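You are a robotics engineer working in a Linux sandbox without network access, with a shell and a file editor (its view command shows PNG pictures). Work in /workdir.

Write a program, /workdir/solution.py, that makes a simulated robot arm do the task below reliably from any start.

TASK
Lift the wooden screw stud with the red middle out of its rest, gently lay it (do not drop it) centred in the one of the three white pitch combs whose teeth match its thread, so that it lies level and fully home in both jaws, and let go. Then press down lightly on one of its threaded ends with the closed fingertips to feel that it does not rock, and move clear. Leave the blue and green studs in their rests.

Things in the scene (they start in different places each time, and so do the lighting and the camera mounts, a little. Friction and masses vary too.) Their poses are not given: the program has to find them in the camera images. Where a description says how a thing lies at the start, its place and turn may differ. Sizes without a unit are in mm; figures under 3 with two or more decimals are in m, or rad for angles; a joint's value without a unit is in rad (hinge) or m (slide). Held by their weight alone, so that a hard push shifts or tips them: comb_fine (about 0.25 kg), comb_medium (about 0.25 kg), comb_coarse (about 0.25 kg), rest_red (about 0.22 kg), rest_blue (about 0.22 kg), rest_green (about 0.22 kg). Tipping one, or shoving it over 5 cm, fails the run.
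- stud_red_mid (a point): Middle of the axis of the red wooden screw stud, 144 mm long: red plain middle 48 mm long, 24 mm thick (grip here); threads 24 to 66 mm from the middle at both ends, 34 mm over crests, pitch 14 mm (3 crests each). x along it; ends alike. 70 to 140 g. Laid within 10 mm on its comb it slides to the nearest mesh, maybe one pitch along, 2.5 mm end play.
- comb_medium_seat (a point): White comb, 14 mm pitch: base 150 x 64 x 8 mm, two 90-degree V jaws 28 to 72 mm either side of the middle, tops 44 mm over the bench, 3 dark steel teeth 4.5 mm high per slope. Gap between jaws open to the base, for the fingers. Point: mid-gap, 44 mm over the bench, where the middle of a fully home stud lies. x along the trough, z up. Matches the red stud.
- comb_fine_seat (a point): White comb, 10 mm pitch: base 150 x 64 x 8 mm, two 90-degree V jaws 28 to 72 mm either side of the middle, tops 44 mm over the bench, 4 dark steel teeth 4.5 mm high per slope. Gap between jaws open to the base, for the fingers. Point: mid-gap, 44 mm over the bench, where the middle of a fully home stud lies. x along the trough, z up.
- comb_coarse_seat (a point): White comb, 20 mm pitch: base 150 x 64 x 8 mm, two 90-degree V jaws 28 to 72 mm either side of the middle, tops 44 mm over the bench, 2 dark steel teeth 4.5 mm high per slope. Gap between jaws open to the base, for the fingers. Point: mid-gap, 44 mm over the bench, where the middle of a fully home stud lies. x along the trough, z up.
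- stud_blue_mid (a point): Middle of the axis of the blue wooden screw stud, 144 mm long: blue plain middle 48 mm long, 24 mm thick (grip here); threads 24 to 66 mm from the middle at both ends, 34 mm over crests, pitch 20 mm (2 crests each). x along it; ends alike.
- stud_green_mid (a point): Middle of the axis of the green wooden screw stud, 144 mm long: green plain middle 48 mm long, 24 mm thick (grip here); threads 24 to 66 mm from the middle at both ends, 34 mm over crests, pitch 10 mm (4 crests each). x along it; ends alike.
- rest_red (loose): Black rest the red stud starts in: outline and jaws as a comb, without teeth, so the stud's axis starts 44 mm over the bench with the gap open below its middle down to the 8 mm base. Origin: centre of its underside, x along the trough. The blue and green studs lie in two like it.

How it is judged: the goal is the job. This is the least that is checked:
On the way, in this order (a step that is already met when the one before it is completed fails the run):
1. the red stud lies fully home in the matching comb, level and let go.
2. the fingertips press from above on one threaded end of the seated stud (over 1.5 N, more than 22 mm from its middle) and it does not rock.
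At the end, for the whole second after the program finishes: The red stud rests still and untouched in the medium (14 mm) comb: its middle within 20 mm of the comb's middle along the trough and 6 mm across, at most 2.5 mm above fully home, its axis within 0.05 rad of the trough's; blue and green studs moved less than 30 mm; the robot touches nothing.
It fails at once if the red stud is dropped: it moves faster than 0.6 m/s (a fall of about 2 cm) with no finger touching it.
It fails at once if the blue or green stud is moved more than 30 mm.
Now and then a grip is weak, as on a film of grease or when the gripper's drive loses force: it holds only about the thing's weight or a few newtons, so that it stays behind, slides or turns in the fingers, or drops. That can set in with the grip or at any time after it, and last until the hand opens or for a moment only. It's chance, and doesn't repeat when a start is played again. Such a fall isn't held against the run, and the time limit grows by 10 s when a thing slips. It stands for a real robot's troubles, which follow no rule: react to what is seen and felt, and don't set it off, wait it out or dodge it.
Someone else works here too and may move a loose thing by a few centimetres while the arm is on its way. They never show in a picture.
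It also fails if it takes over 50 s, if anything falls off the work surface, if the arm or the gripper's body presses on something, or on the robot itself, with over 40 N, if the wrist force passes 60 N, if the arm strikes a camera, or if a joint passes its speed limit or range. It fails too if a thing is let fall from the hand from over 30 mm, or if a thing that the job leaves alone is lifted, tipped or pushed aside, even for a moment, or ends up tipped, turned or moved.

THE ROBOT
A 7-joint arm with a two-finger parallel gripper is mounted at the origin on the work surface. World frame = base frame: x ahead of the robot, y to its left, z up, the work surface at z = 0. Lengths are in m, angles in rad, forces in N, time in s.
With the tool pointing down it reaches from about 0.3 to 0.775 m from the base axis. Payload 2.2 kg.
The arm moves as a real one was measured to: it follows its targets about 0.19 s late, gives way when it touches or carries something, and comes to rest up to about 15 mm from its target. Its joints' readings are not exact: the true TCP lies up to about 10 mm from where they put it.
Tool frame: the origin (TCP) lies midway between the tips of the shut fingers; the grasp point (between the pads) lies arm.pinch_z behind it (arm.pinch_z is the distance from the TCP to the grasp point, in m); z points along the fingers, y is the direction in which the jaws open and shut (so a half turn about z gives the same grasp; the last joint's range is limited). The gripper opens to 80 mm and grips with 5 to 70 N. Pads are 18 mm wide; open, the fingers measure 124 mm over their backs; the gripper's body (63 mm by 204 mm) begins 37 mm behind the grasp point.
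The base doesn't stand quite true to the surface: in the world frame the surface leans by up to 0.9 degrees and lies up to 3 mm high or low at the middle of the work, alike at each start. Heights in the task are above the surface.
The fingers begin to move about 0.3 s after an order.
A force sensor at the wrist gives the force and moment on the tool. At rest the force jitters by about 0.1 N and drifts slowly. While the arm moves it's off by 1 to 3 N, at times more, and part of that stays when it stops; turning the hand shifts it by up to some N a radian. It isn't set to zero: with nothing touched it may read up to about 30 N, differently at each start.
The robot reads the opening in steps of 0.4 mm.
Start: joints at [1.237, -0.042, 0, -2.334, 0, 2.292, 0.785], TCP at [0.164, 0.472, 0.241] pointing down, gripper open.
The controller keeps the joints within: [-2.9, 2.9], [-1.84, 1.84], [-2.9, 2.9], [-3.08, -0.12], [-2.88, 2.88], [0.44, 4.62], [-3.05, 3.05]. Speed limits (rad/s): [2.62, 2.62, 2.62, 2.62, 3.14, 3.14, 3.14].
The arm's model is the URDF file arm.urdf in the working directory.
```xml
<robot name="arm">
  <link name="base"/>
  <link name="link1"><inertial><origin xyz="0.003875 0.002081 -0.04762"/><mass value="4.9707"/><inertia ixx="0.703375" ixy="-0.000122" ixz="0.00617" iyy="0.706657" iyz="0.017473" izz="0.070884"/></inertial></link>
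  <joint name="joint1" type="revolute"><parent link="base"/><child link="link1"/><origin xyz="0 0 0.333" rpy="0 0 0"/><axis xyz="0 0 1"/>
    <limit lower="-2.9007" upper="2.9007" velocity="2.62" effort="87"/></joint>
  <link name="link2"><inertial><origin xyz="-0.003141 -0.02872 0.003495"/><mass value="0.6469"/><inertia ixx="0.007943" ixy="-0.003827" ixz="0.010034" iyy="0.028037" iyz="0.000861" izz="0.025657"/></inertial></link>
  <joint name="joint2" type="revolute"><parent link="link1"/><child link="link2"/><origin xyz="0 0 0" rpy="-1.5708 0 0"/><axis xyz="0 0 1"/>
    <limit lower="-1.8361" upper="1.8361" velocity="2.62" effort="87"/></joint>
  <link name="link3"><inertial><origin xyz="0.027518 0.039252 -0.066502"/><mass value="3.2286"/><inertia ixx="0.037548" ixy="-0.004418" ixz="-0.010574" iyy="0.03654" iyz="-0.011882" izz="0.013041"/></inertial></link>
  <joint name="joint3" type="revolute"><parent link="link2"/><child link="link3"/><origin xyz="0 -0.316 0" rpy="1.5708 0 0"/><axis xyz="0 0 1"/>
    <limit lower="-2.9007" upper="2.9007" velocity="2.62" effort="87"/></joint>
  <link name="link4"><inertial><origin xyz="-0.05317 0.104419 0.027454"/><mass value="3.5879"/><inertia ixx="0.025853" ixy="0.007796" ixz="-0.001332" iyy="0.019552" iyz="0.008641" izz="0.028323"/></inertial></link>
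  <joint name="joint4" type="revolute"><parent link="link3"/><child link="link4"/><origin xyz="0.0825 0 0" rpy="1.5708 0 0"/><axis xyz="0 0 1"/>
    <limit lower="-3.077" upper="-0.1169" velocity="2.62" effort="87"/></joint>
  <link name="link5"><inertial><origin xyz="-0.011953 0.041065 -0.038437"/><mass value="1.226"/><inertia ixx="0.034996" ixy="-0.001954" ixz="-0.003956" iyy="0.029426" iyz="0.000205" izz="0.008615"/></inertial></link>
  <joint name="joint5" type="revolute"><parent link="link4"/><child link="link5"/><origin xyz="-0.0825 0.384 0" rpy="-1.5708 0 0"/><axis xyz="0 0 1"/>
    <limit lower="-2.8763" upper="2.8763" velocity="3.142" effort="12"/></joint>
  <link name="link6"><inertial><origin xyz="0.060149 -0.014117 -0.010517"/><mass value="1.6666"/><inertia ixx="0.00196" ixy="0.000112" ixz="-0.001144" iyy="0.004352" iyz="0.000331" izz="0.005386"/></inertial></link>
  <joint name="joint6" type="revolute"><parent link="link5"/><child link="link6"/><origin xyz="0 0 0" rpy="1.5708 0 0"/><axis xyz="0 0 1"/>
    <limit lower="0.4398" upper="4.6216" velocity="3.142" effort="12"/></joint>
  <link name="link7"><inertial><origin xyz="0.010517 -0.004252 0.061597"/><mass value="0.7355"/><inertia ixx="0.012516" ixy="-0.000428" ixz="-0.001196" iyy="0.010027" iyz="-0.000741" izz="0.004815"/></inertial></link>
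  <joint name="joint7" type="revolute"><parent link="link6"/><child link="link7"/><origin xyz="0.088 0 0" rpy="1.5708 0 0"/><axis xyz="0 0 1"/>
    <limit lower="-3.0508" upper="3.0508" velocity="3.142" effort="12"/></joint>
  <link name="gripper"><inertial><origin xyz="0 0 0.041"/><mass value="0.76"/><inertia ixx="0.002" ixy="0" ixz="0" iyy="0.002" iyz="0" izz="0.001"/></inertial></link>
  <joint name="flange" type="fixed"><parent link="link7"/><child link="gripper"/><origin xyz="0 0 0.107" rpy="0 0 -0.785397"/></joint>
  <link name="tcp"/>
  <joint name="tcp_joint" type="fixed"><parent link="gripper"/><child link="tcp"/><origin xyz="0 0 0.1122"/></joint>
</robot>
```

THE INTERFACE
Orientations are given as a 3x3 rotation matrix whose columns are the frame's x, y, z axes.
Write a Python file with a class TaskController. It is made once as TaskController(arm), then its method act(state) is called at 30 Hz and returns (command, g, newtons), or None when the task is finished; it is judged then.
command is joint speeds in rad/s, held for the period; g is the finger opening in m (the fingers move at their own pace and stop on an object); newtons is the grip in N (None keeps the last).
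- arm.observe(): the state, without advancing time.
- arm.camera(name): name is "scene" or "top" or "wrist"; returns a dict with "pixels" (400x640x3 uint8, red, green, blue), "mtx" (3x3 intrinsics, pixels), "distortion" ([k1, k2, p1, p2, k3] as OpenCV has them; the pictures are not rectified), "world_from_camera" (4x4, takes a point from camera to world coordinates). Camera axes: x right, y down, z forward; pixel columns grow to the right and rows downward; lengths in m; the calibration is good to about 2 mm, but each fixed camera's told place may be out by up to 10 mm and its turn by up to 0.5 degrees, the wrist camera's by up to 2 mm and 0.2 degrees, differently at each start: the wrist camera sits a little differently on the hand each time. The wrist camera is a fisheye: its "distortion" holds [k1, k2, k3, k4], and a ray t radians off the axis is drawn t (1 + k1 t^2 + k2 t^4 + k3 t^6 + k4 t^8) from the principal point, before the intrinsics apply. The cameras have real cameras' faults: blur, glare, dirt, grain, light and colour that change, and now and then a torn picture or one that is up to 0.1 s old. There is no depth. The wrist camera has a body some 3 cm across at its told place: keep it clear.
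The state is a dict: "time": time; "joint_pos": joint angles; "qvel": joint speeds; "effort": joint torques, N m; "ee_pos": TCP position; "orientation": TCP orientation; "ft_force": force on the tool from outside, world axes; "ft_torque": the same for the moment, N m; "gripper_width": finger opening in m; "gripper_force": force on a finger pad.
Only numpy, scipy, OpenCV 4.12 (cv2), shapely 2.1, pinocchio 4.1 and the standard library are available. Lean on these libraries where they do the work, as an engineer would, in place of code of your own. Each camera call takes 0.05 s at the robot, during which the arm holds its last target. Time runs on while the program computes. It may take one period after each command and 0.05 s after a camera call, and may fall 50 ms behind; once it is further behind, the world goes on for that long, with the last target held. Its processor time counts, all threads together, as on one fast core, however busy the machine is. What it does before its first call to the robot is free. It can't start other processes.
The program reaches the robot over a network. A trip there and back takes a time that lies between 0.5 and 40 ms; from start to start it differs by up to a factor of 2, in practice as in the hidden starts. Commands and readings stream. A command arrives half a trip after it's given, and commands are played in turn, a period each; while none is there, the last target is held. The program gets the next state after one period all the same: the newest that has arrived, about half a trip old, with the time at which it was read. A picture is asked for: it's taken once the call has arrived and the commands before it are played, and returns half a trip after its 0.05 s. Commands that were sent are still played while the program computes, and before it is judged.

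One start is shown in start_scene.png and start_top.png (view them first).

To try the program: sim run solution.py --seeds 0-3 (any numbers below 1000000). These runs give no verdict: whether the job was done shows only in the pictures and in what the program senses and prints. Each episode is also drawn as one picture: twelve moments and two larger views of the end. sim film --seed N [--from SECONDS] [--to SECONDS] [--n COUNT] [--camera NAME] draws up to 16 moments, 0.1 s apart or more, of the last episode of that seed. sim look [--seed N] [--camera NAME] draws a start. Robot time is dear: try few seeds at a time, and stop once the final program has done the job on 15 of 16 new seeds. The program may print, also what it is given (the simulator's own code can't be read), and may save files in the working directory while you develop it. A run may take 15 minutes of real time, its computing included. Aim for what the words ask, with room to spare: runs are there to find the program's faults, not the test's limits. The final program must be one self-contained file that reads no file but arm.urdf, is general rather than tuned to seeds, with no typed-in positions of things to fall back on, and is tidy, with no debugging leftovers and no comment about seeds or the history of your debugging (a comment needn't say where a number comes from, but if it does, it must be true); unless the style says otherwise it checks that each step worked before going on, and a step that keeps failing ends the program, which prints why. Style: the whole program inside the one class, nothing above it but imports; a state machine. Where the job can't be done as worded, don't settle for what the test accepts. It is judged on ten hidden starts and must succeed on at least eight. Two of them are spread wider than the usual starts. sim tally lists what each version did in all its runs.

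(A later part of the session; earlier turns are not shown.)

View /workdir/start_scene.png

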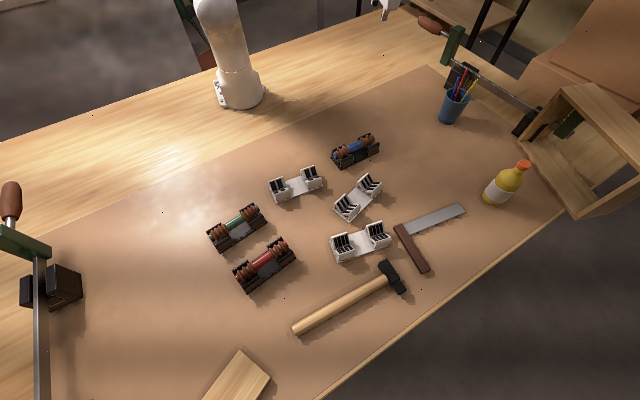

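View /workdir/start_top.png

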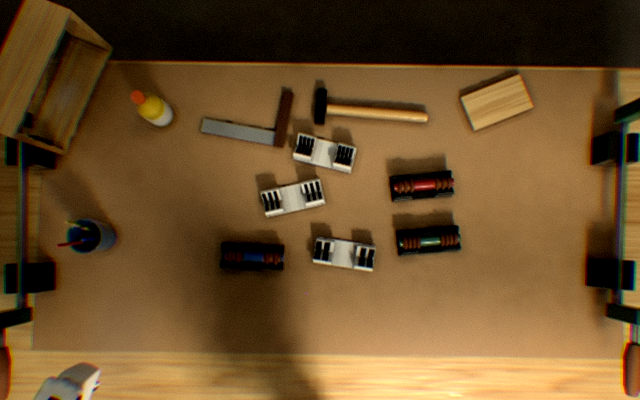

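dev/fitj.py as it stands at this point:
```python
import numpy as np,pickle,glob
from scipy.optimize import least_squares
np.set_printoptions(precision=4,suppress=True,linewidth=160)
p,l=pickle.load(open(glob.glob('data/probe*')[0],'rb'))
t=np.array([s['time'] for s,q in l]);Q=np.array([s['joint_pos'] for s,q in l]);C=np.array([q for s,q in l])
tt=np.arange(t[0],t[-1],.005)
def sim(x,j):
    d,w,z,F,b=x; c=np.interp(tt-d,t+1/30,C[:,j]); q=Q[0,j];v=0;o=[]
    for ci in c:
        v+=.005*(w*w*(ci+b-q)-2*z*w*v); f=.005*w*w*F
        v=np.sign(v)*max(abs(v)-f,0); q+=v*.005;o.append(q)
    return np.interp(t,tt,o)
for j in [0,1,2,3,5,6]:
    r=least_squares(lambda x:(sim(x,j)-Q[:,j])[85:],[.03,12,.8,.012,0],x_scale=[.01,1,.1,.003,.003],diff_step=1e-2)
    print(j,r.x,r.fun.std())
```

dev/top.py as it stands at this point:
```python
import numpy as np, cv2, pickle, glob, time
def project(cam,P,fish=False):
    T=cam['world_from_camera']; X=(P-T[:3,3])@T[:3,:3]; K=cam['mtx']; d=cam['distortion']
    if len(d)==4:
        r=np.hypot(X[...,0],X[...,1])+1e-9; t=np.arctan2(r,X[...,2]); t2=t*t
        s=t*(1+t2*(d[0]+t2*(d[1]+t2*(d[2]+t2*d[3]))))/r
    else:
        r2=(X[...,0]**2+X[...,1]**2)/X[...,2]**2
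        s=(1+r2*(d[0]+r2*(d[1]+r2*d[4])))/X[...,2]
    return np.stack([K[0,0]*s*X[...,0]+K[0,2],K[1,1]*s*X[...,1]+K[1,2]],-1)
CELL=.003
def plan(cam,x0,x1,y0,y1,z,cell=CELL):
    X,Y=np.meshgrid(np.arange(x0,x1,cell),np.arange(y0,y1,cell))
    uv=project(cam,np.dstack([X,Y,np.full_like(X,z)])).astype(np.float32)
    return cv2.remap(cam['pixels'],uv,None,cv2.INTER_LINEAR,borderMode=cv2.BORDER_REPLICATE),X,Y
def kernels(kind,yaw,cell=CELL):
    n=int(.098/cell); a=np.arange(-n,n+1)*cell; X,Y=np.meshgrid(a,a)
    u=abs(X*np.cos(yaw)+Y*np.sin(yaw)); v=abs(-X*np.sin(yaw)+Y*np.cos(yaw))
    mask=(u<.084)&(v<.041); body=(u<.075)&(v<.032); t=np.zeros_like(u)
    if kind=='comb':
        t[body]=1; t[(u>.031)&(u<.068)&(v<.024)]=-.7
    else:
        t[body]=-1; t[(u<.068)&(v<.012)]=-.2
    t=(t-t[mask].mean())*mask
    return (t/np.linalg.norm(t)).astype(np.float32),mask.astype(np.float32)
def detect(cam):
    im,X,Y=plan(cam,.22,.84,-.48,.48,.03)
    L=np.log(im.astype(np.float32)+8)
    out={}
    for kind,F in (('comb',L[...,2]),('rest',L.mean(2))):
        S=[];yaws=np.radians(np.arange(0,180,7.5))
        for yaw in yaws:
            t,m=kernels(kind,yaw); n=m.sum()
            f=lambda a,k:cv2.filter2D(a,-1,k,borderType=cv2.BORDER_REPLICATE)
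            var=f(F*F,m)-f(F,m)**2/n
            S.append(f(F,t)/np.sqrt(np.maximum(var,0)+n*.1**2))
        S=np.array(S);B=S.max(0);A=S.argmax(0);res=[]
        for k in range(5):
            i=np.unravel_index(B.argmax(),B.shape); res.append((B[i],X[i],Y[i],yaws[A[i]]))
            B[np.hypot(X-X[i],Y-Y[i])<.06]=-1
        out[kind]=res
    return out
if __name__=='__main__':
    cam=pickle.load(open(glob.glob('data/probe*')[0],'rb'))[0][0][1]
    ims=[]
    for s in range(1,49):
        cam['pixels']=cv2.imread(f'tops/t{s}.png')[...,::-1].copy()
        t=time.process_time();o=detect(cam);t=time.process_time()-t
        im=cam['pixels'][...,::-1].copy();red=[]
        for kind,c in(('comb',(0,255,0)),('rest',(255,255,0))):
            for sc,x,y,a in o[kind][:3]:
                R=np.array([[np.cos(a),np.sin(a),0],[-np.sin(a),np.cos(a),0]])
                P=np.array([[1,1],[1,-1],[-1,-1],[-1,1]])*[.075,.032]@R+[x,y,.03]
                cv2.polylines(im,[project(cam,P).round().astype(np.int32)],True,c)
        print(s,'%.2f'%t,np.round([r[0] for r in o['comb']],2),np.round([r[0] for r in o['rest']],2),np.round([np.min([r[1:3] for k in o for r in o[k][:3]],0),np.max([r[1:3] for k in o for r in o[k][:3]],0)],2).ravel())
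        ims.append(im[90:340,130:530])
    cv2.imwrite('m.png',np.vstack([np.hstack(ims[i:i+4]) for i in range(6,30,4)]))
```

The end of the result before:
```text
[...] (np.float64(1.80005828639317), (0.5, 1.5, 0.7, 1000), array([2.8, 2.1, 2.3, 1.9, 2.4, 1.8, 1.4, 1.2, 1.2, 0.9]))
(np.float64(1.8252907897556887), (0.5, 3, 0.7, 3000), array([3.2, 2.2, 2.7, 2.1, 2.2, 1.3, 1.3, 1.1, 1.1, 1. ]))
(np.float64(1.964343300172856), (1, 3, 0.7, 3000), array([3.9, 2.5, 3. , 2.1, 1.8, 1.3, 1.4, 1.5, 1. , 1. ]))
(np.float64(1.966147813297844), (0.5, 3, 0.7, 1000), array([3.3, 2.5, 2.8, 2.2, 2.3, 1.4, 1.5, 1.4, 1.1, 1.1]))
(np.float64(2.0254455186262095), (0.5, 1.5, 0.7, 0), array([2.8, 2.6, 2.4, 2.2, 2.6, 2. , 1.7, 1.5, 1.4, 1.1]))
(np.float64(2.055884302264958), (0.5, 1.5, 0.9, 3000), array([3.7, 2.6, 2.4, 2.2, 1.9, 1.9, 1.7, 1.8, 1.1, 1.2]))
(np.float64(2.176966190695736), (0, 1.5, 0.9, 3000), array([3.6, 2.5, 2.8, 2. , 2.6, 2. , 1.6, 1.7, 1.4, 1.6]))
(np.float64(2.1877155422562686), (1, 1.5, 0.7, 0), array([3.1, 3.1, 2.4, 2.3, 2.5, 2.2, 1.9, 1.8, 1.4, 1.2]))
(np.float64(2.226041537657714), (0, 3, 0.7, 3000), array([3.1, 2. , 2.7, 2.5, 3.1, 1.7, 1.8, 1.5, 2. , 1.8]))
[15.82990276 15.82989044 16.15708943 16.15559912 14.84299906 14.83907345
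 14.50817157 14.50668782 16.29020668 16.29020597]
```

```bash
cd /workdir; cat > dev/mk2.py <<'E'
top=open('dev/top.py').read().split("if __name__")[0]
open('dev/probe2.py','w').write(top+'''
import pinocchio as pin
from collections import deque
FR=np.array([.010,.015,.009,.018,.015,.022,.015])
class TaskController:
    def __init__(s, arm):
        s.arm=arm; s.m=pin.buildModelFromUrdf('arm.urdf'); s.d=s.m.createData(); s.f=s.m.getFrameId('tcp')
        s.log=[]; s.pics=[]; s.g=s.run(); s.tag=str(int(time.time()*10)%10**7); s.grip=.08; s.N=30
    def fk(s,q):
        pin.framesForwardKinematics(s.m,s.d,q); return s.d.oMf[s.f].copy()
    def ik(s,p,R,q):
        q=q.copy()
        for i in range(30):
            T=s.fk(q); e=np.r_[p-T.translation,pin.log3(R@T.rotation.T)]
            if abs(e).max()<1e-5:break
            J=pin.computeFrameJacobian(s.m,s.d,q,s.f,pin.LOCAL_WORLD_ALIGNED)
            J[:,2]=0
            q+=J.T@np.linalg.solve(J@J.T+1e-4*np.eye(6),e)
        return q
    def snap(s,n,tag=''):
        c=s.arm.camera(n); s.pics.append((n,c,s.arm.observe(),tag)); return c
    def servo(s,r):
        dr=r-s.past[-1]; s.past.append(r); P=np.array(s.past)
        e=P[:5].mean(0)-s.st['joint_pos']; mv=abs(P[-1]-P[0])/(8/30); fade=1/(1+(mv/.05)**2)
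        s.s=np.clip(s.s+dr/.0007+100*np.sign(e)*np.maximum(abs(e)-.0004,0)*(mv<.003),-1,1)
        s.I+=1.5*e*fade/30
        new=r+.75*FR*s.s+s.I+.7*e*fade; v=(new-s.cmd)*30; s.cmd=new
        return v,s.grip,s.N
    def go(s,p,yaw,T,w=15):
        p=np.array(p);p0,y0=s.p,s.y; n=int(T*30)
        for i in range(1,n+1):
            u=i/n; u=(10*u**3-15*u**4+6*u**5); s.p=p0+(p-p0)*u; s.y=y=y0+(yaw-y0)*u
            R=np.array([[np.cos(y),np.sin(y),0],[np.sin(y),-np.cos(y),0],[0,0,-1.]])
            yield s.servo(s.ik(s.p,R,s.past[-1]))
        for i in range(w): yield s.servo(s.past[-1])
        print(p.round(3),(1e3*(s.st['ee_pos']-p)).round(1),np.round(1e3*(s.st['joint_pos']-s.past[-1]),1),s.st['ft_force'].round(1))
    def run(s):
        q=np.array(s.st['joint_pos']); s.cmd=q.copy(); s.past=deque([q]*9,9); s.s=np.zeros(7); s.I=np.zeros(7)
        s.p=s.st['ee_pos']; R=s.st['orientation']; s.y=np.arctan2(R[1,0],R[0,0])
        c=s.snap('top'); s.snap('scene'); o=detect(c)
        L=[(r,'comb') for r in o['comb'][:3]]
        im=c['pixels'].astype(float)
        def red(r):
            u,v=project(c,np.array([r[1],r[2],.05])).round().astype(int); m=im[v-3:v+4,u-3:u+4].mean((0,1)); return m[0]/m.sum()
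        L.sort(key=lambda r:-r[0][2]); L.append((max(o['rest'][:3],key=red),'red'))
        for (sc,x,y,a),k in L:
            d=np.array([np.cos(a),np.sin(a),0]);n=np.array([-d[1],d[0],0]); p=np.array([x,y,.12])
            yield from s.go(p,a,.8+np.linalg.norm(p-s.p)*2.2); s.snap('wrist',(k,x,y,a))
            yield from s.go(p-.04*d-[0,0,.035],a,.7); s.snap('wrist',(k,x,y,a))
            if k=='comb':
                yield from s.go(p+.06*n-[0,0,.01],a,.7); s.snap('wrist',(k,x,y,a))
        yield from s.go(p-[0,0,.04],a,.7); s.snap('wrist',(k,x,y,a))
        pickle.dump((s.pics,s.log),open(f'data/p2_{s.tag}.pkl','wb'))
    def act(s,st):
        s.st=st
        r=next(s.g,None); s.log.append((st,s.past[-1].copy())); return r
''')
E
python3 dev/mk2.py; sim run dev/probe2.py --seeds 11,13,19 | cut -c1-170; ls data
```

```text
seed 11: ran (20.42 s, 0.53 s of it while the program computed)
  peaks (forces smoothed over 0.04 s; joint_speed as a share of its limit): {'wrist_N': 1.69, 'joint_speed': 0.57}
  printed:
    [0.58 0.18 0.12] [3.5 0.9 1.4] [-2.6  3.1  2.2  7.4  0.1  3.9 -1.9] [-7.7  5.  -5.6]
    [0.575 0.14  0.085] [1.6 6.3 4.2] [ 3.5 -5.8  5.8  0.6  0.1  6.4 -2.9] [-7.6  5.1 -5.8]
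    [0.521 0.188 0.11 ] [-1.3 -5.7 -0.1] [-4.8 -5.5 -3.9 -8.   0.1 -1.8  0.7] [-8.9  3.9 -6.1]
    [ 0.688 -0.087  0.12 ] [ 2.  -0.   0.2] [-1.6  3.   2.   4.5  0.1  3.7  3.3] [-8.2  5.2 -5.9]
    [ 0.66  -0.115  0.085] [1.9 4.6 1.1] [ 2.3  1.1  4.8  5.4  0.1 -4.5 -0. ] [-8.3  4.9 -5.9]
    [ 0.646 -0.045  0.11 ] [-2.3 -7.7  0.8] [-5.9 -5.  -6.  -5.8  0.1 -1.1  2.2] [-8.3  3.9 -5.5]
    [ 0.472 -0.3    0.12 ] [-0.5 -0.3  1.2] [-3.2 -4.5  2.1 -4.7  0.   5.   1.3] [-8.   4.8 -6. ]
    [ 0.477 -0.34   0.085] [ 2.3  3.9 -2.3] [ 3.7  4.1  3.6 -0.8  0.1  4.6 -2.4] [-8.1  5.7 -6.1]
    [ 0.413 -0.308  0.11 ] [-2.1  3.2  0.4] [ 0.8 -7.7  1.6 -9.3  0.1 -3.   0.2] [-8.3  5.7 -6.2]
    [ 0.55  -0.138  0.12 ] [ 2.  -2.4  0.2] [-4.4  3.6  1.1  4.8  0.1  4.6 -2.3] [-7.8  4.5 -6.1]
    [ 0.56  -0.177  0.085] [ 1.6  0.4 -1. ] [-0.1  5.1  1.4  5.5  0.1 -0.4 -1.6] [-7.5  5.2 -5.6]
    [ 0.55  -0.138  0.08 ] [-1.  -0.7  0.4] [-0.6 -1.9 -1.  -0.9  0.1 -3.8 -0.1] [-8.   4.9 -6. ]
seed 13: ran (20.64 s, 0.53 s of it while the program computed)
  peaks (forces smoothed over 0.04 s; joint_speed as a share of its limit): {'wrist_N': 2.35, 'joint_speed': 0.58}; upsets: ['comb_medium was moved 32 mm at 6.0 s']
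  printed:
    [0.391 0.318 0.12 ] [-2.7 -1.4 -4. ] [-2.   5.1  3.1 -4.7  0.1  2.2 -2.3] [-2.8 23.9  6.4]
    [0.411 0.283 0.085] [3.  6.4 3.3] [-2.1  1.9  8.4 13.4  0.1 -2.2 -3.4] [-2.9 24.8  8.3]
    [0.339 0.288 0.11 ] [ 0.5 -1.7  1.3] [-0.3 -5.6 -3.2 -3.7  0.   0.1  0.1] [-2.5 23.   6.7]
    [ 0.568 -0.012  0.12 ] [3.2 1.4 0.8] [-0.3  3.1  2.8  5.6  0.1  5.1  3. ] [-2.4 24.5  7.1]
    [ 0.558 -0.051  0.085] [5.9 3.2 5.5] [-0.9 -5.   6.9  6.   0.1  6.2  0.1] [-1.7 24.3  7.6]
    [0.51  0.004 0.11 ] [-2.8 -3.2  0.1] [ 0.2 -5.4 -6.  -6.9  0.1 -2.4  1.6] [-2.7 23.6  7.5]
    [ 0.511 -0.276  0.12 ] [2.1 0.1 0.1] [-0.7  2.5  2.4  3.2  0.1  4.   1.8] [-2.5 23.1  6.6]
    [ 0.521 -0.315  0.085] [ 3.6  3.3 -0.6] [ 3.5  4.3  3.9  5.3  0.1 -0.7 -2. ] [-1.8 24.4  7.2]
    [ 0.453 -0.292  0.11 ] [-2.5  2.1  0.2] [-0.4 -5.9  1.1 -7.2  0.1 -4.6 -0.3] [-2.6 24.5  6.7]
    [0.664 0.228 0.12 ] [ 1.8 -3.  -0. ] [-4.2  1.  -0.6  1.   0.1  2.4 -3.8] [-2.  23.7  6.9]
    [0.674 0.189 0.085] [-3.5  0.1 -6.3] [-1.1  6.4  2.6 -4.7  0.1  1.2 -0.4] [-2.4 23.3  6.6]
    [0.664 0.228 0.08 ] [ 1.6 -2.7 -0.3] [ 1.3  2.7 -5.9  4.1  0.1 -1.7 -0. ] [-2.1 23.6  6.9]
seed 19: ran (21.14 s, 0.53 s of it while the program computed)
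  peaks (forces smoothed over 0.04 s; joint_speed as a share of its limit): {'wrist_N': 1.77, 'joint_speed': 0.36}
  printed:
    [0.553 0.285 0.12 ] [3.5 1.8 2.2] [-2.1  2.7  2.   9.2  0.1  1.6 -2.4] [ -4.2 -10.9  12.3]
    [0.543 0.246 0.085] [2.1 6.  6.1] [ 2.5 -7.3  4.9  3.5  0.1  4.2 -1.7] [ -4.2 -10.1  12.5]
    [0.495 0.301 0.11 ] [ 2.6 -6.1  0.7] [-6.8 -3.6 -4.3 -3.6  0.1  0.   0.9] [ -3.6 -11.7  11.7]
    [ 0.676 -0.201  0.12 ] [1.1 0.7 0.6] [-0.9  0.1  2.4  0.9  0.1  2.4 -0.8] [ -4.6 -11.4  11.3]
    [ 0.676 -0.241  0.085] [3.5 6.1 0.1] [ 7.7  2.2  2.   3.5  0.1  1.7 -1.4] [ -5.  -10.6  11.5]
    [ 0.616 -0.201  0.11 ] [-3.8 -3.3  0.3] [-5.3 -5.2 -1.3 -6.8  0.1 -3.4  0.9] [ -4.  -11.9  11.6]
    [ 0.376 -0.342  0.12 ] [-2.   0.1  0.2] [-4.8 -3.4  2.2 -4.1  0.  -1.  -1.6] [ -5.  -11.2  11.3]
    [ 0.361 -0.379  0.085] [ 2.6  2.6 -2.2] [3.  5.7 3.6 1.7 0.1 2.3 0.6] [ -4.4 -11.   11.2]
    [ 0.321 -0.319  0.11 ] [-1.7  1.2  1.1] [-0.3 -7.6 -0.4 -6.5  0.  -1.4  2.4] [ -4.6 -10.9  11.8]
    [0.658 0.024 0.12 ] [ 2.7 -2.   0.5] [-3.4  3.2  0.2  5.4  0.1  4.3 -1.9] [ -4.4 -11.4  11.4]
    [ 0.648 -0.015  0.085] [3.3 0.9 5.4] [ 0.1 -6.8  1.4  1.2  0.1  5.  -0. ] [ -4.2 -11.1  12.4]
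    [0.658 0.024 0.08 ] [ 1.6 -1.1  0.2] [ 0.5  1.3 -2.3  1.7  0.1  5.2  0.2] [ -4.3 -11.4  11.1]
seed 11 drawn, picture: /workdir/pics/film_4_11.png
seed 13 drawn, picture: /workdir/pics/film_4_13.png
seed 19 drawn, picture: /workdir/pics/film_4_19.png
3 run
p2_2204082.pkl
probe_2200803.pkl
```

```bash
cd /workdir; python3 -c "
import cv2,numpy as np,pickle,glob
np.set_printoptions(precision=1,suppress=True,linewidth=160)
p,l=pickle.load(open(glob.glob('data/p2*')[0],'rb'))
im=[c['pixels'][...,::-1] for n,c,s,t in p[2:]]
cv2.imwrite('m.png',np.vstack([np.hstack(im[i:i+3]) for i in range(0,12,3)]))
cv2.imwrite('m2.png',np.hstack([cv2.resize(im[i][0:340,200:440],None,fx=3,fy=3,interpolation=cv2.INTER_CUBIC) for i in (4,10)]))
for s,q in l[50:150:2]: print(round(s['time'],3),1e3*(s['joint_pos']-q),1e3*s['ee_pos'],s['ft_force'])
"
```

View /workdir/m.png

View /workdir/m2.png

```text
2.308 [ 16.1 -44.7  -1.5 -63.7   0.1  22.5  16.4] [535.6 286.1 124. ] [ -2.7 -11.9  11.4]
2.375 [  6.4 -25.5   0.1 -41.7   0.1  17.    6.1] [542.4 284.  120.5] [ -4.1 -11.5  11. ]
2.442 [  0.7 -11.8   1.2 -25.3   0.1  11.5   0.1] [546.6 283.1 118.1] [ -4.2 -11.8  10.3]
2.508 [ -1.5  -3.2   1.8 -14.4   0.1   7.1  -2.2] [549.1 283.3 116.8] [ -4.4 -12.   11.1]
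2.575 [-1.6  1.7  2.2 -7.   0.1  5.  -2.4] [550.6 284.3 116.6] [ -4.9 -11.2  10.3]
2.642 [-1.6  3.7  2.8 -1.7  0.1  4.7 -2.4] [552.1 285.5 117.4] [ -4.  -11.4  11.1]
2.708 [-1.6  3.8  2.8  2.   0.1  4.3 -2.4] [553.6 286.2 118.8] [ -3.4 -11.5  11.2]
2.775 [-1.7  3.8  2.8  5.6  0.1  4.3 -2.4] [555.  286.9 120.2] [ -4.2 -11.   11. ]
2.842 [-2.   3.7  2.7  8.7  0.   4.3 -2.4] [556.4 287.3 121.6] [ -4.  -11.1  11.4]
2.908 [-2.   2.7  2.   9.3  0.1  1.5 -2.4] [556.5 286.8 122.2] [ -4.2 -10.9  12.3]
3.025 [ -1.    2.6   1.5   8.4   0.1 -10.6  -1.3] [553.5 284.9 120.1] [ -4.  -11.3  11.3]
3.092 [  2.3   2.6   1.4  12.6   0.1 -18.5   2. ] [552.  284.1 118.6] [ -4.4 -11.5  11.4]
3.158 [  7.8   2.5   1.1  25.1   0.1 -30.4   7.7] [552.1 283.8 118.5] [ -4.6 -10.7  11.7]
3.225 [ 13.8   1.7   0.4  42.1   0.1 -43.7  15.4] [553.7 282.9 118.9] [-4.8 -9.7 12. ]
3.292 [ 19.2   0.5  -0.3  59.    0.1 -59.2  23.2] [555.1 280.7 118.7] [-4.3 -9.8 11.5]
3.358 [ 22.4  -1.2  -0.7  69.    0.1 -70.9  27.7] [555.1 276.8 116.5] [-2.6 -8.9 12. ]
3.425 [ 22.5  -2.3  -0.9  67.2   0.1 -75.7  28.3] [552.7 270.5 110.9] [ -4.3 -10.5  13.3]
3.492 [ 18.8  -0.9  -1.   55.7   0.1 -68.6  24.9] [549.3 263.  102.7] [ -4.  -11.3  13.1]
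3.558 [ 12.2   2.9  -0.9  39.6   0.1 -52.8  18.6] [546.1 255.6  93.9] [ -4.5 -10.4  10.9]
3.625 [  4.7   7.4  -1.   23.6   0.1 -35.1  11. ] [543.5 249.2  86.4] [ -5.3 -10.9  11.3]
3.692 [ -1.2  10.6  -1.   11.9   0.1 -21.5   4.8] [541.8 244.5  81.3] [ -5.2 -11.4  10.5]
3.758 [ -4.3  11.4  -1.    5.3   0.1 -13.4   0.7] [541.  242.1  79. ] [ -5.2 -11.6  11.1]
3.825 [-4.7 11.4 -0.8  3.8  0.1 -9.1 -1.2] [541.3 242.1  78.8] [ -4.5 -10.6  10.6]
3.892 [-4.7 11.1  0.4  3.8  0.1 -4.  -1.7] [542.  243.3  79.4] [ -4.7 -11.   10.5]
3.958 [-4.7  8.3  2.4  3.8  0.1  3.  -1.7] [543.6 245.5  81.8] [ -5.2 -10.4  10.2]
4.025 [-3.5  2.   4.4  3.8  0.1  4.5 -1.7] [544.5 248.   85.6] [ -4.5 -10.4  10.8]
4.092 [-0.2 -4.2  4.9  3.8  0.1  4.5 -1.7] [544.9 250.7  89.3] [ -4.4 -11.3  11.4]
4.158 [ 2.3 -7.2  4.9  3.6  0.1  4.2 -1.9] [544.7 252.4  91.1] [ -4.2 -10.1  12.5]
4.283 [ 0.3 -4.7  3.8 -1.8  0.1 -6.7 -4.4] [539.3 249.5  87.1] [ -5.2 -10.8  10.7]
4.35 [ -7.6   3.9   2.2  -2.2   0.1  -6.8 -12.3] [536.4 247.   83.6] [ -5.  -11.   11.3]
4.417 [-21.5  16.8   1.1   5.8   0.1  -5.1 -26.2] [535.6 245.9  82. ] [ -4.5 -11.2  10.6]
4.483 [-39.4  29.9   1.1  19.1   0.1  -2.3 -43.7] [536.3 246.6  83.5] [ -3.7 -10.5  11.2]
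4.55 [-56.6  41.8   1.1  31.7   0.1   1.2 -60.5] [536.3 249.2  86. ] [ -4.3 -11.3  12. ]
4.617 [-67.7  51.3   1.1  42.1   0.1   5.3 -71.4] [535.  254.7  89. ] [ -2.7 -10.9  11.4]
4.683 [-69.5  55.4   1.4  46.8   0.1   9.1 -73.2] [531.2 263.2  92.4] [ -3.9 -12.6  11.1]
4.75 [-61.   52.8   2.   45.1   0.1  11.2 -65.2] [524.8 273.6  95.8] [ -3.7 -11.4  12.2]
4.817 [-44.   44.3   2.5  38.6   0.1   9.7 -49.4] [516.7 284.5  99.4] [ -5.1 -10.5  10.7]
4.883 [-23.6  32.5   2.5  29.9   0.1   6.2 -30.6] [508.5 294.3 102.9] [ -5.8 -10.9  10.6]
4.95 [ -6.9  21.1   2.5  21.1   0.1   2.8 -15.1] [501.5 301.6 106. ] [ -6.  -10.6  10.8]
5.017 [ 3.3 11.6  2.5 12.8  0.1  0.6 -5.3] [496.4 305.4 108.2] [-5.4 -9.9 10.2]
5.083 [ 6.9  4.5  2.5  5.4  0.1 -0.  -0.6] [493.5 306.1 109.4] [ -5.  -10.6  11.2]
5.15 [ 6.9 -0.5  1.2 -0.3  0.1 -0.   0.8] [492.5 304.5 110.2] [ -4.9 -11.   11.1]
5.217 [ 6.3 -3.1 -1.8 -3.2  0.1 -0.   0.9] [493.  302.3 110.6] [ -4.9 -11.   11.5]
5.283 [ 3.1 -3.6 -3.9 -3.6  0.1  0.   0.9] [494.6 299.6 110.7] [ -4.4 -10.5  12. ]
5.35 [-2.6 -3.6 -4.3 -3.6  0.1 -0.   0.9] [496.4 296.5 110.7] [ -4.1 -11.3  11.9]
5.417 [-6.7 -3.6 -4.3 -3.6  0.1  0.   0.9] [497.6 294.4 110.7] [ -3.6 -11.7  11.7]
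5.533 [-6.1 -3.3  0.8 -2.8  0.1 -0.2  2.3] [496.3 297.  110.8] [ -4.4 -10.6  10.9]
5.6 [-1.1 -2.2  7.2 -0.5  0.1 -0.8  7.1] [494.1 301.1 111.1] [ -5.  -11.1  10.8]
5.667 [ 9.8 -0.1 10.3  3.   0.1 -1.9 17. ] [492.2 304.4 111.2] [ -5.9 -10.1  11.6]
5.733 [23.4  3.3  9.1  7.9  0.1 -3.7 33.4] [492.2 304.1 111. ] [-4.8 -9.5 10.7]
```

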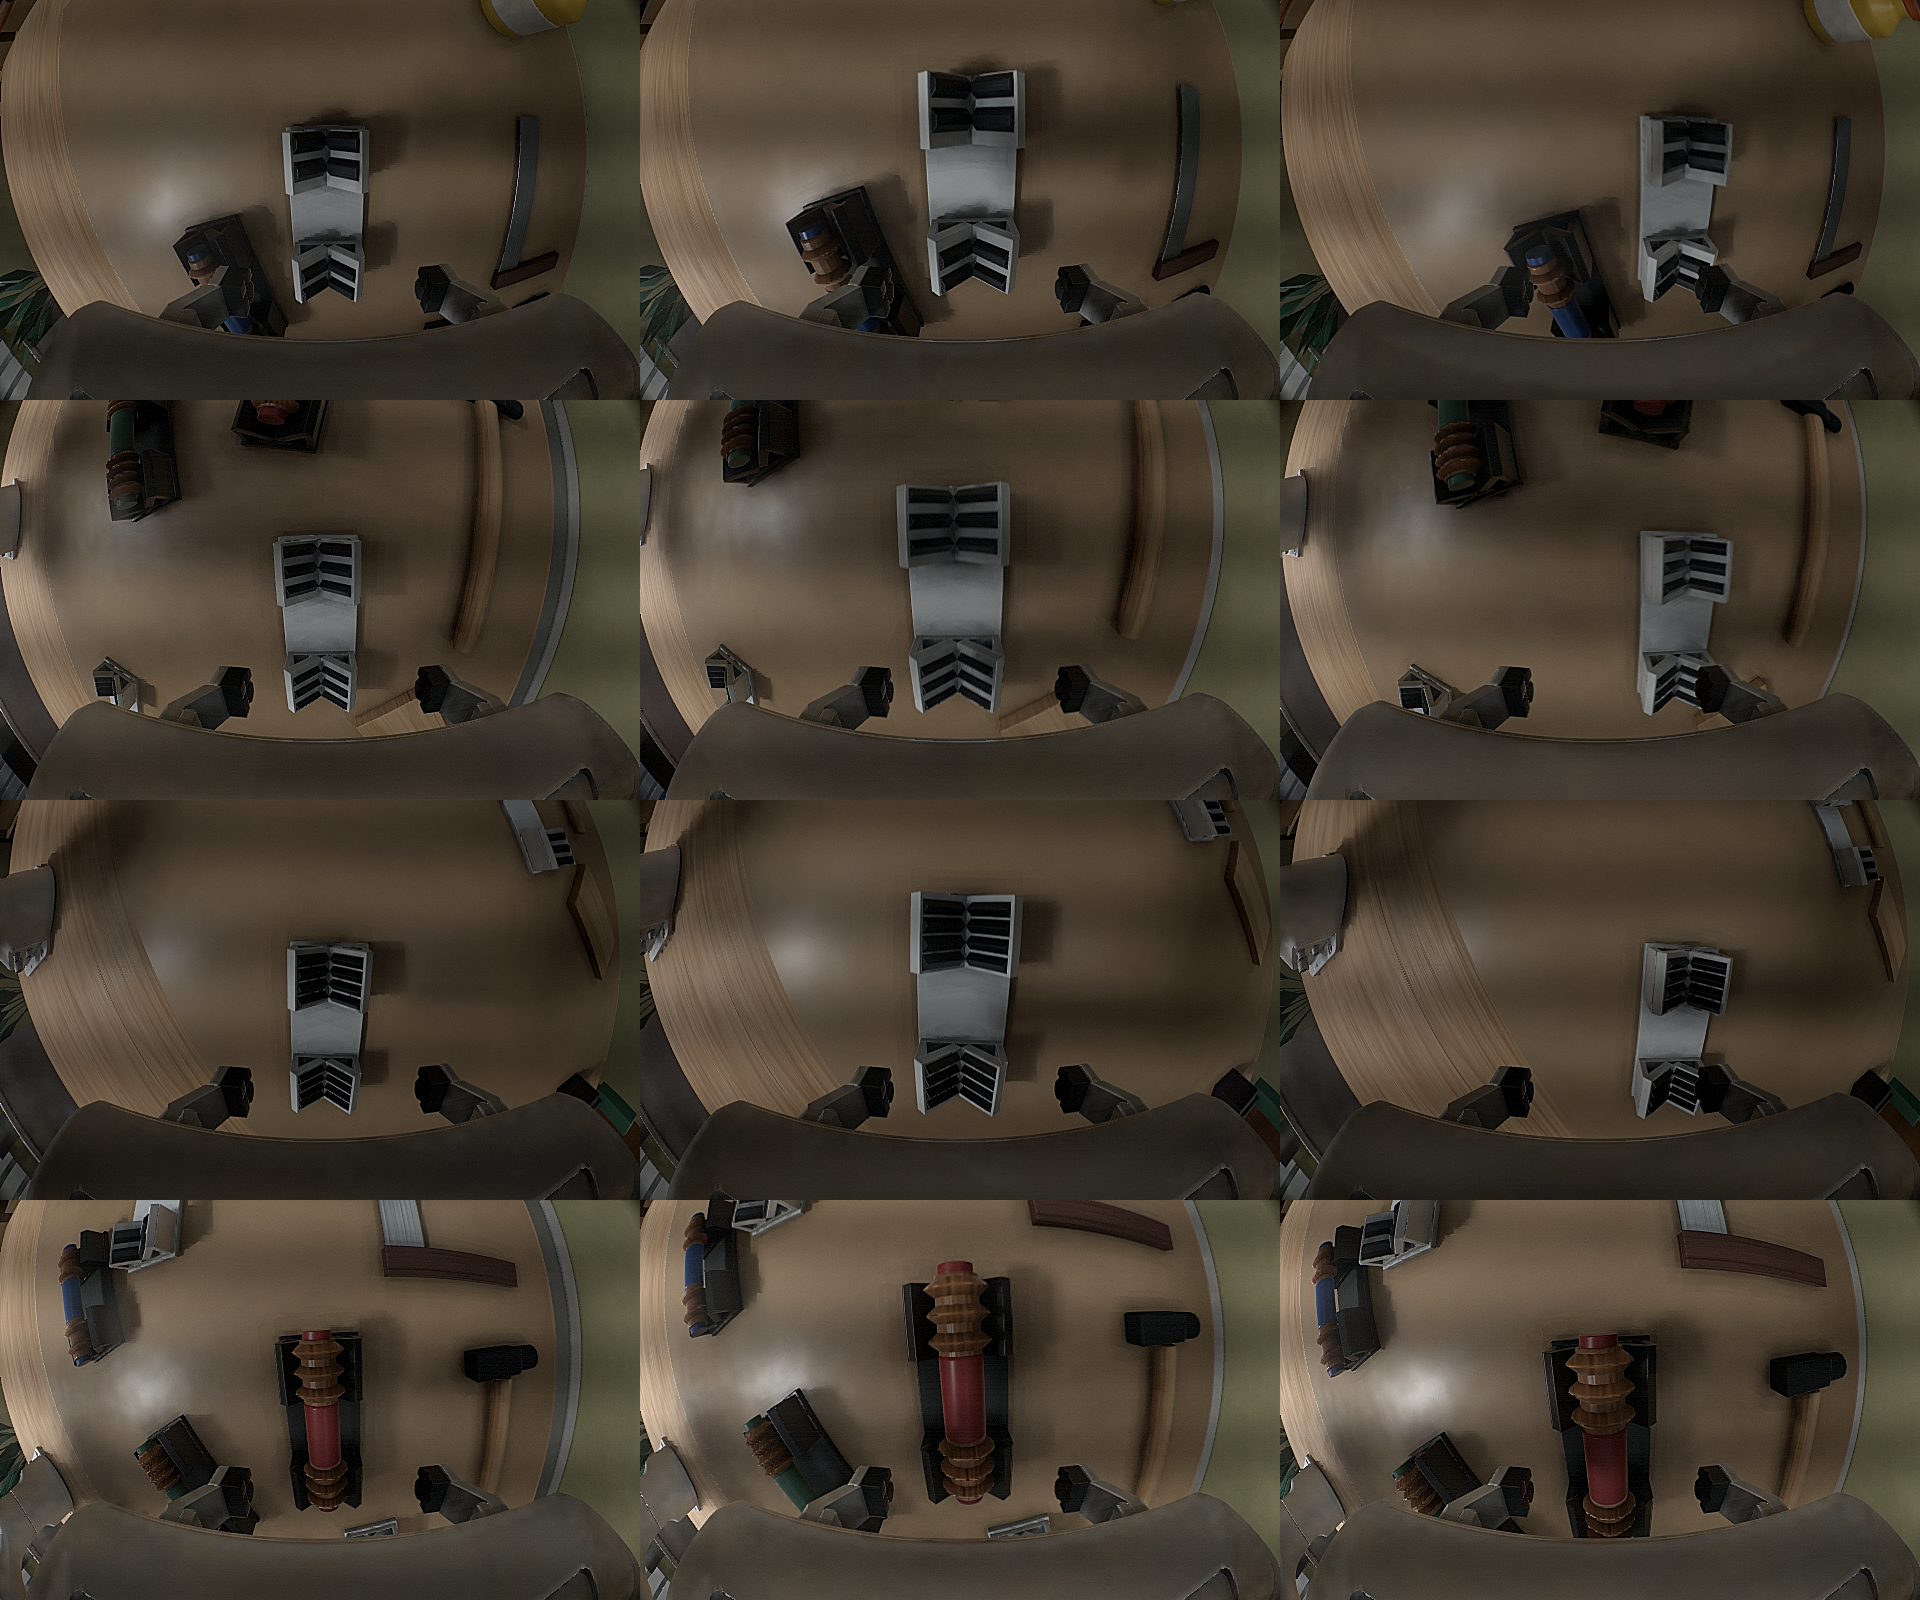

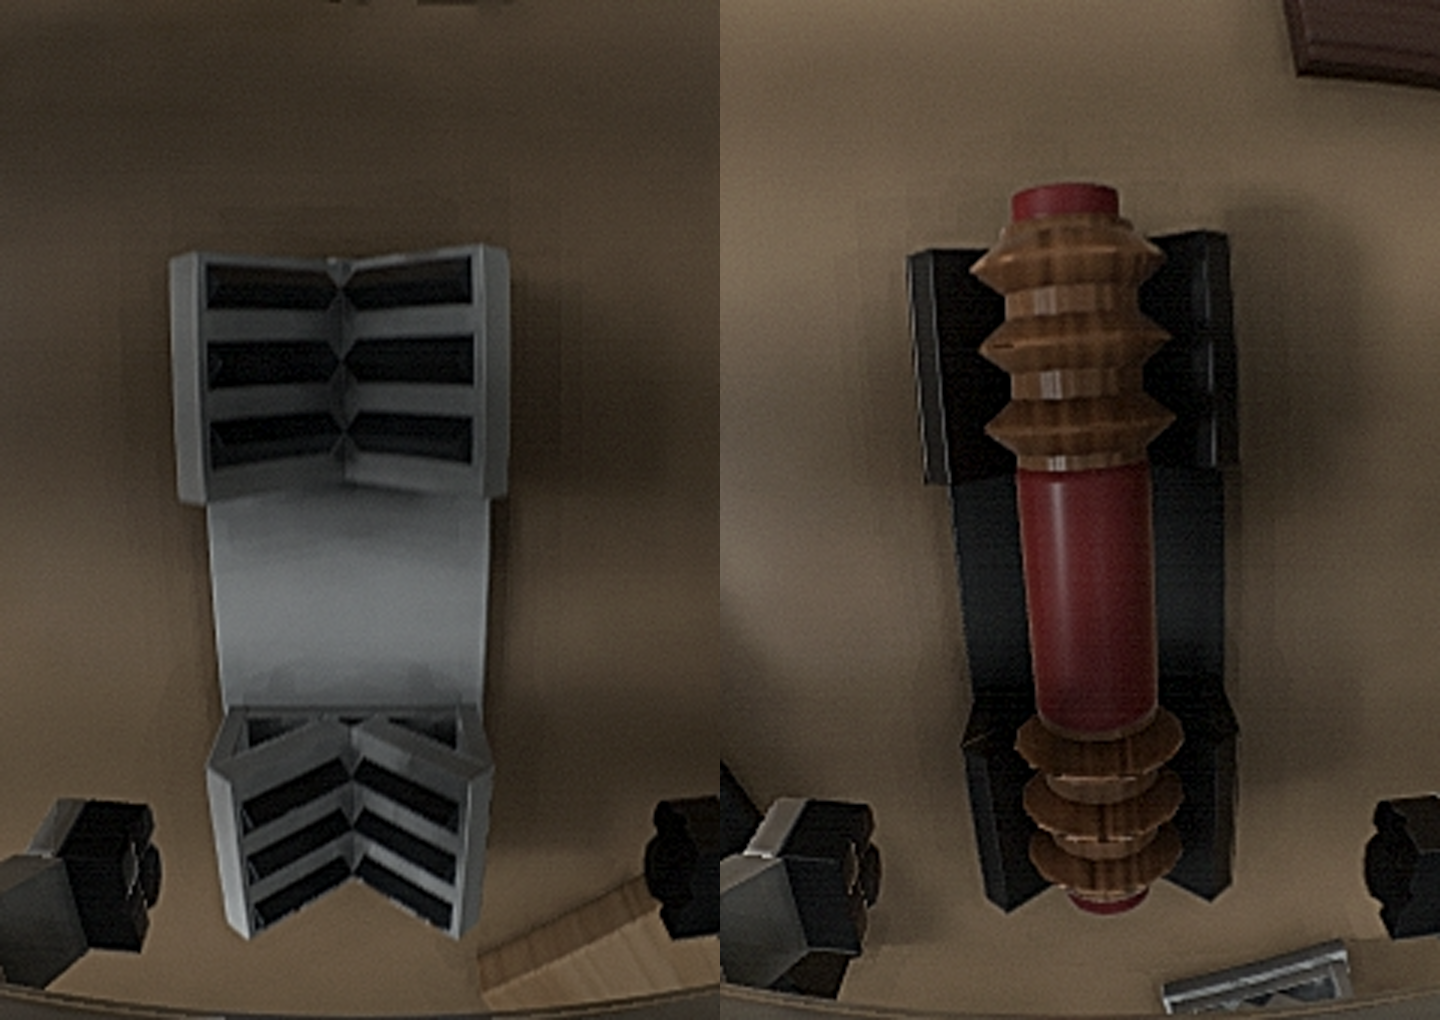

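```bash
cd /workdir; cat > dev/fitj.py <<'E'
import numpy as np,pickle,glob,pinocchio as pin
from collections import deque
from scipy.signal import savgol_filter as sg
np.set_printoptions(precision=4,suppress=True,linewidth=160)
m=pin.buildModelFromUrdf('arm.urdf');d=m.createData();m.gravity.linear[:]=0
FR=np.array([.010,.015,.009,.018,.015,.022,.015])
def load(f,replay):
    p,l=pickle.load(open(f,'rb'));l=l[:-1]
    t=np.array([s['time'] for s,q in l]);Q=np.array([s['joint_pos'] for s,q in l]);V=np.array([s['qvel'] for s,q in l]);C=np.array([q for s,q in l])
    if replay:
        past=deque([Q[0]]*9,9);s=np.zeros(7);I=s.copy();o=[]
        for r,q in zip(C,Q):
            dr=r-past[-1];past.append(r);P=np.array(past);e=P[:5].mean(0)-q;mv=abs(P[-1]-P[0])/(8/30);fade=1/(1+(mv/.05)**2)
            s=np.clip(s+dr/.0007+100*np.sign(e)*np.maximum(abs(e)-.0004,0)*(mv<.003),-1,1);I=I+1.5*e*fade/30
            o.append(r+.75*FR*s+I+.7*e*fade)
        C=np.array(o)
    A=np.gradient(V,t,axis=0);tau=np.array([pin.rnea(m,d,*a).copy() for a in zip(Q,V,A)])
    return t[3:],Q[3:],V[3:],A[3:],tau[3:],C[3:]
D=[load(glob.glob('data/probe*')[0],0),load(glob.glob('data/p2*')[0],1)]
for k in (0,1):
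 t,Q,V,A,tau,C=D[k]
 for j in [0,1,2,3,5,6]:
  best=[]
  for dl in np.arange(0,.13,.01):
    y=np.interp(t-dl,t+1/30,C[:,j])-Q[:,j];ok=abs(V[:,j])>.015
    if ok.sum()<10: continue
    X=np.c_[V[:,j],tau[:,j],A[:,j],np.sign(V[:,j]),np.ones(len(t))][ok]
    c=np.linalg.lstsq(X,y[ok],rcond=None)[0];best.append(((X@c-y[ok]).std(),dl,c))
  if best: print(k,j,'%.4f %.2f'%min(best,key=lambda b:b[0])[:2],min(best,key=lambda b:b[0])[2],'  d=.04: %.4f'%best[4][0],best[4][2])
print(np.diag(pin.crba(m,d,Q[200])))
E
python3 dev/fitj.py
```

```text
0 0 0.0023 0.09 [0.101  0.0043 0.     0.0084 0.0033]   d=.04: 0.0030 [0.1464 0.0039 0.0066 0.0099 0.0028]
0 1 0.0081 0.00 [ 0.1774 -0.0022  0.0309  0.0273 -0.0129]   d=.04: 0.0083 [ 0.1704 -0.001   0.0226  0.0218 -0.0127]
0 2 0.0079 0.00 [-0.1436 -0.0012  0.021   0.0042  0.0018]   d=.04: 0.0079 [-0.1436 -0.0012  0.021   0.0042  0.0018]
0 3 0.0075 0.12 [ 0.1648 -0.0012  0.0033  0.0038 -0.0031]   d=.04: 0.0100 [ 0.2223 -0.003   0.0171  0.0079 -0.0045]
0 5 0.0014 0.05 [ 0.1126 -0.0439  0.0048  0.0134  0.0134]   d=.04: 0.0014 [ 0.1199 -0.0447  0.0058  0.0136  0.0136]
0 6 0.0012 0.07 [ 0.1193 -0.007   0.0073  0.0158  0.0037]   d=.04: 0.0017 [0.1473 0.0107 0.0112 0.0162 0.0032]
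1 0 0.0035 0.11 [0.0824 0.0015 0.0005 0.0067 0.0026]   d=.04: 0.0046 [0.1504 0.0025 0.0067 0.0063 0.0024]
1 1 0.0060 0.11 [ 0.1507  0.0021  0.0038  0.0126 -0.0069]   d=.04: 0.0071 [ 0.2114  0.0011  0.0171  0.0134 -0.007 ]
1 2 0.0084 0.12 [ 0.0254 -0.0005  0.0038  0.0081 -0.0005]   d=.04: 0.0087 [ 0.0389 -0.001   0.0101  0.0079 -0.0004]
1 3 0.0101 0.12 [ 0.1293  0.0047 -0.0008  0.016  -0.0038]   d=.04: 0.0112 [ 0.2028 -0.0001  0.013   0.0164 -0.0033]
1 5 0.0064 0.11 [ 0.0897 -0.0178  0.0009  0.0228 -0.0044]   d=.04: 0.0077 [ 0.1613 -0.0354  0.007   0.0217 -0.0046]
1 6 0.0026 0.08 [ 0.1029 -0.6334  0.0046  0.0149  0.0047]   d=.04: 0.0029 [ 0.1413 -0.6425  0.0093  0.0149  0.0046]
[2.7272 2.8894 1.4503 1.0377 0.0262 0.0572 0.0059]
```

```bash
cd /workdir; cat > dev/fitj2.py <<'E'
src=open('dev/fitj.py').read().split('for k in (0,1)')[0].replace('m.gravity.linear[:]=0','m.gravity=pin.Motion.Zero()')
exec(src)
mg=pin.buildModelFromUrdf('arm.urdf');dg=mg.createData();f=m.getFrameId('gripper')
for k,fn in enumerate(['data/probe*','data/p2*']):
  p,l=pickle.load(open(glob.glob(fn)[0],'rb'));E=np.array([s['effort'] for s,q in l[3:-1]])
  t,Q,V,A,tau,C=D[k]
  G=np.array([pin.computeGeneralizedGravity(mg,dg,q).copy() for q in Q]);J=np.array([pin.computeFrameJacobian(m,d,q,f,pin.LOCAL_WORLD_ALIGNED).copy() for q in Q])
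  Jl=np.einsum('nki,nkj->nij',J[:,:3],J[:,:3]);Ja=np.einsum('nki,nkj->nij',J[:,3:],J[:,3:])
  print('effort-g-tau',(E-G-tau).std(0),(E-G).std(0))
  mv=lambda M,x:np.einsum('nij,nj->ni',M,x)
  for dl in np.arange(0,.13,.02):
    e=np.array([np.interp(t-dl,t+1/30,C[:,j]) for j in range(7)]).T-Q
    X=[];y=[]
    for j in [0,1,2,3,5,6]:
        ok=abs(V[:,j])>.015;oh=np.eye(7)[j]
        x=np.c_[mv(Jl,e)[:,j],mv(Ja,e)[:,j],-mv(Jl,V)[:,j],-mv(Ja,V)[:,j],np.outer(e[:,j],oh),-np.outer(V[:,j],oh),-np.outer(np.sign(V[:,j]),oh),np.outer(np.ones(len(t)),oh)]
        X.append(x[ok]);y.append((tau+.1*A)[ok,j])
    X=np.vstack(X);y=np.concatenate(y);c=np.linalg.lstsq(X,y,rcond=None)[0]
    print(k,dl,(X@c-y).std().round(3),y.std().round(3),c[:4].round(1),c[4:].reshape(4,7).round(1).tolist())
E
python3 dev/fitj2.py
```

```text
effort-g-tau [0.599  0.8138 0.473  0.6684 0.1447 0.4872 0.3043] [1.2857 0.9837 1.1413 0.7264 0.1511 0.4998 0.3044]
0 0.0 0.152 1.119 [208.6  12.3  27.5   1.6] [[16.3, 20.7, 58.7, 6.3, -0.0, 13.6, 5.8], [4.3, 4.4, 8.1, 1.6, 0.0, 1.6, 1.3], [0.6, 1.0, 0.6, 0.6, 0.0, 0.2, 0.2], [0.0, 0.2, 0.3, 0.2, 0.0, -0.2, -0.0]]
0 0.02 0.126 1.119 [244.8  11.2  30.    1.6] [[20.1, 22.2, 58.9, 8.5, 0.0, 16.3, 7.4], [4.6, 4.9, 7.4, 2.2, 0.0, 1.9, 1.4], [0.6, 1.0, 0.6, 0.6, 0.0, 0.2, 0.2], [-0.0, 0.2, 0.3, 0.2, 0.0, -0.2, -0.0]]
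0 0.04 0.098 1.119 [292.7  10.7  32.9   1.7] [[25.8, 23.6, 58.3, 12.3, 0.0, 20.2, 9.6], [5.0, 5.5, 6.2, 3.0, -0.0, 2.2, 1.5], [0.7, 1.0, 0.6, 0.6, -0.0, 0.2, 0.3], [-0.1, 0.2, 0.2, 0.2, 0.0, -0.2, -0.1]]
0 0.06 0.079 1.119 [354.6  12.1  35.7   2.3] [[33.2, 24.7, 55.7, 18.4, -0.0, 26.7, 12.9], [5.4, 6.2, 4.5, 4.3, -0.0, 2.5, 1.6], [0.7, 1.0, 0.6, 0.7, -0.0, 0.3, 0.4], [-0.1, 0.3, 0.2, 0.3, 0.0, -0.3, -0.1]]
0 0.08 0.098 1.119 [434.5  17.1  37.9   3.3] [[41.4, 25.0, 48.4, 28.3, -0.0, 38.4, 18.9], [5.6, 6.8, 2.2, 6.0, -0.0, 3.0, 2.0], [0.7, 0.9, 0.6, 0.8, 0.0, 0.5, 0.6], [-0.2, 0.3, 0.1, 0.4, 0.0, -0.5, -0.2]]
0 0.1 0.171 1.119 [545.5  28.9  40.1   4.9] [[46.8, 22.6, 30.6, 44.1, 0.0, 59.9, 33.7], [5.0, 7.5, -1.7, 8.4, -0.0, 3.7, 2.9], [0.7, 0.9, 0.6, 0.9, 0.0, 0.8, 1.0], [-0.2, 0.4, 0.1, 0.5, 0.0, -0.8, -0.3]]
0 0.12 0.273 1.119 [664.9  44.   39.    6.4] [[38.3, 18.6, 3.7, 59.7, 0.0, 65.5, 60.0], [3.0, 8.0, -6.4, 10.0, -0.0, 2.3, 4.1], [0.5, 0.9, 0.6, 1.0, 0.0, 1.0, 1.6], [-0.2, 0.5, -0.0, 0.5, 0.0, -1.0, -0.5]]
effort-g-tau [0.8532 1.0522 0.632  0.7658 0.1329 0.737  0.3162] [1.5593 1.3705 1.3433 0.9651 0.137  0.7543 0.3165]
1 0.0 0.353 0.888 [186.6   1.4  26.7  -0. ] [[22.7, 17.7, 31.1, 3.2, -0.0, 9.9, 5.5], [4.9, 4.9, -0.9, 1.7, -0.0, 1.4, 1.0], [0.3, 0.5, -0.0, 0.1, 0.0, 0.2, 0.1], [0.0, 0.1, 0.1, -0.0, 0.0, 0.0, -0.0]]
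1 0.02 0.3 0.888 [234.6   4.6  30.2   0.7] [[23.4, 19.2, 33.8, 5.5, 0.0, 12.6, 7.3], [4.6, 5.2, 0.8, 2.2, 0.0, 1.5, 1.2], [0.4, 0.6, 0.1, 0.2, 0.0, 0.3, 0.2], [0.0, 0.1, 0.1, 0.0, 0.0, 0.1, -0.0]]
1 0.04 0.242 0.888 [292.3   7.4  33.5   1.3] [[26.7, 21.5, 35.0, 10.0, -0.0, 16.4, 10.1], [4.4, 5.7, 3.3, 3.0, -0.0, 1.7, 1.5], [0.5, 0.8, 0.2, 0.4, -0.0, 0.5, 0.3], [0.0, 0.2, 0.1, 0.1, 0.0, 0.1, -0.1]]
1 0.06 0.195 0.888 [361.   10.1  36.    1.9] [[33.4, 25.6, 34.5, 17.8, 0.0, 20.9, 14.5], [4.5, 6.4, 5.9, 4.3, -0.0, 1.8, 1.8], [0.6, 1.0, 0.3, 0.6, -0.0, 0.6, 0.4], [-0.0, 0.2, 0.1, 0.2, 0.0, 0.1, -0.1]]
1 0.08 0.238 0.888 [423.   11.3  35.4   2.1] [[50.5, 33.9, 33.1, 27.3, 0.0, 24.9, 20.2], [5.5, 7.6, 8.5, 5.5, 0.0, 1.8, 2.0], [0.9, 1.2, 0.3, 0.8, 0.0, 0.7, 0.5], [-0.1, 0.3, 0.1, 0.3, 0.0, 0.2, -0.1]]
1 0.1 0.397 0.888 [453.4   9.4  31.4   1.9] [[79.2, 46.8, 22.8, 30.8, -0.0, 25.2, 25.4], [6.6, 9.1, 9.2, 5.4, -0.0, 1.4, 2.1], [1.2, 1.5, 0.1, 0.9, 0.0, 0.7, 0.5], [-0.2, 0.4, 0.0, 0.4, 0.0, 0.2, -0.2]]
1 0.12 0.556 0.888 [460.2   6.5  25.7   1.5] [[85.0, 52.2, 2.6, 21.1, -0.0, 21.4, 25.7], [4.7, 9.0, 6.9, 3.4, -0.0, 0.8, 1.6], [1.2, 1.5, -0.1, 0.8, 0.0, 0.5, 0.5], [-0.2, 0.4, -0.1, 0.3, 0.0, 0.2, -0.2]]
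```

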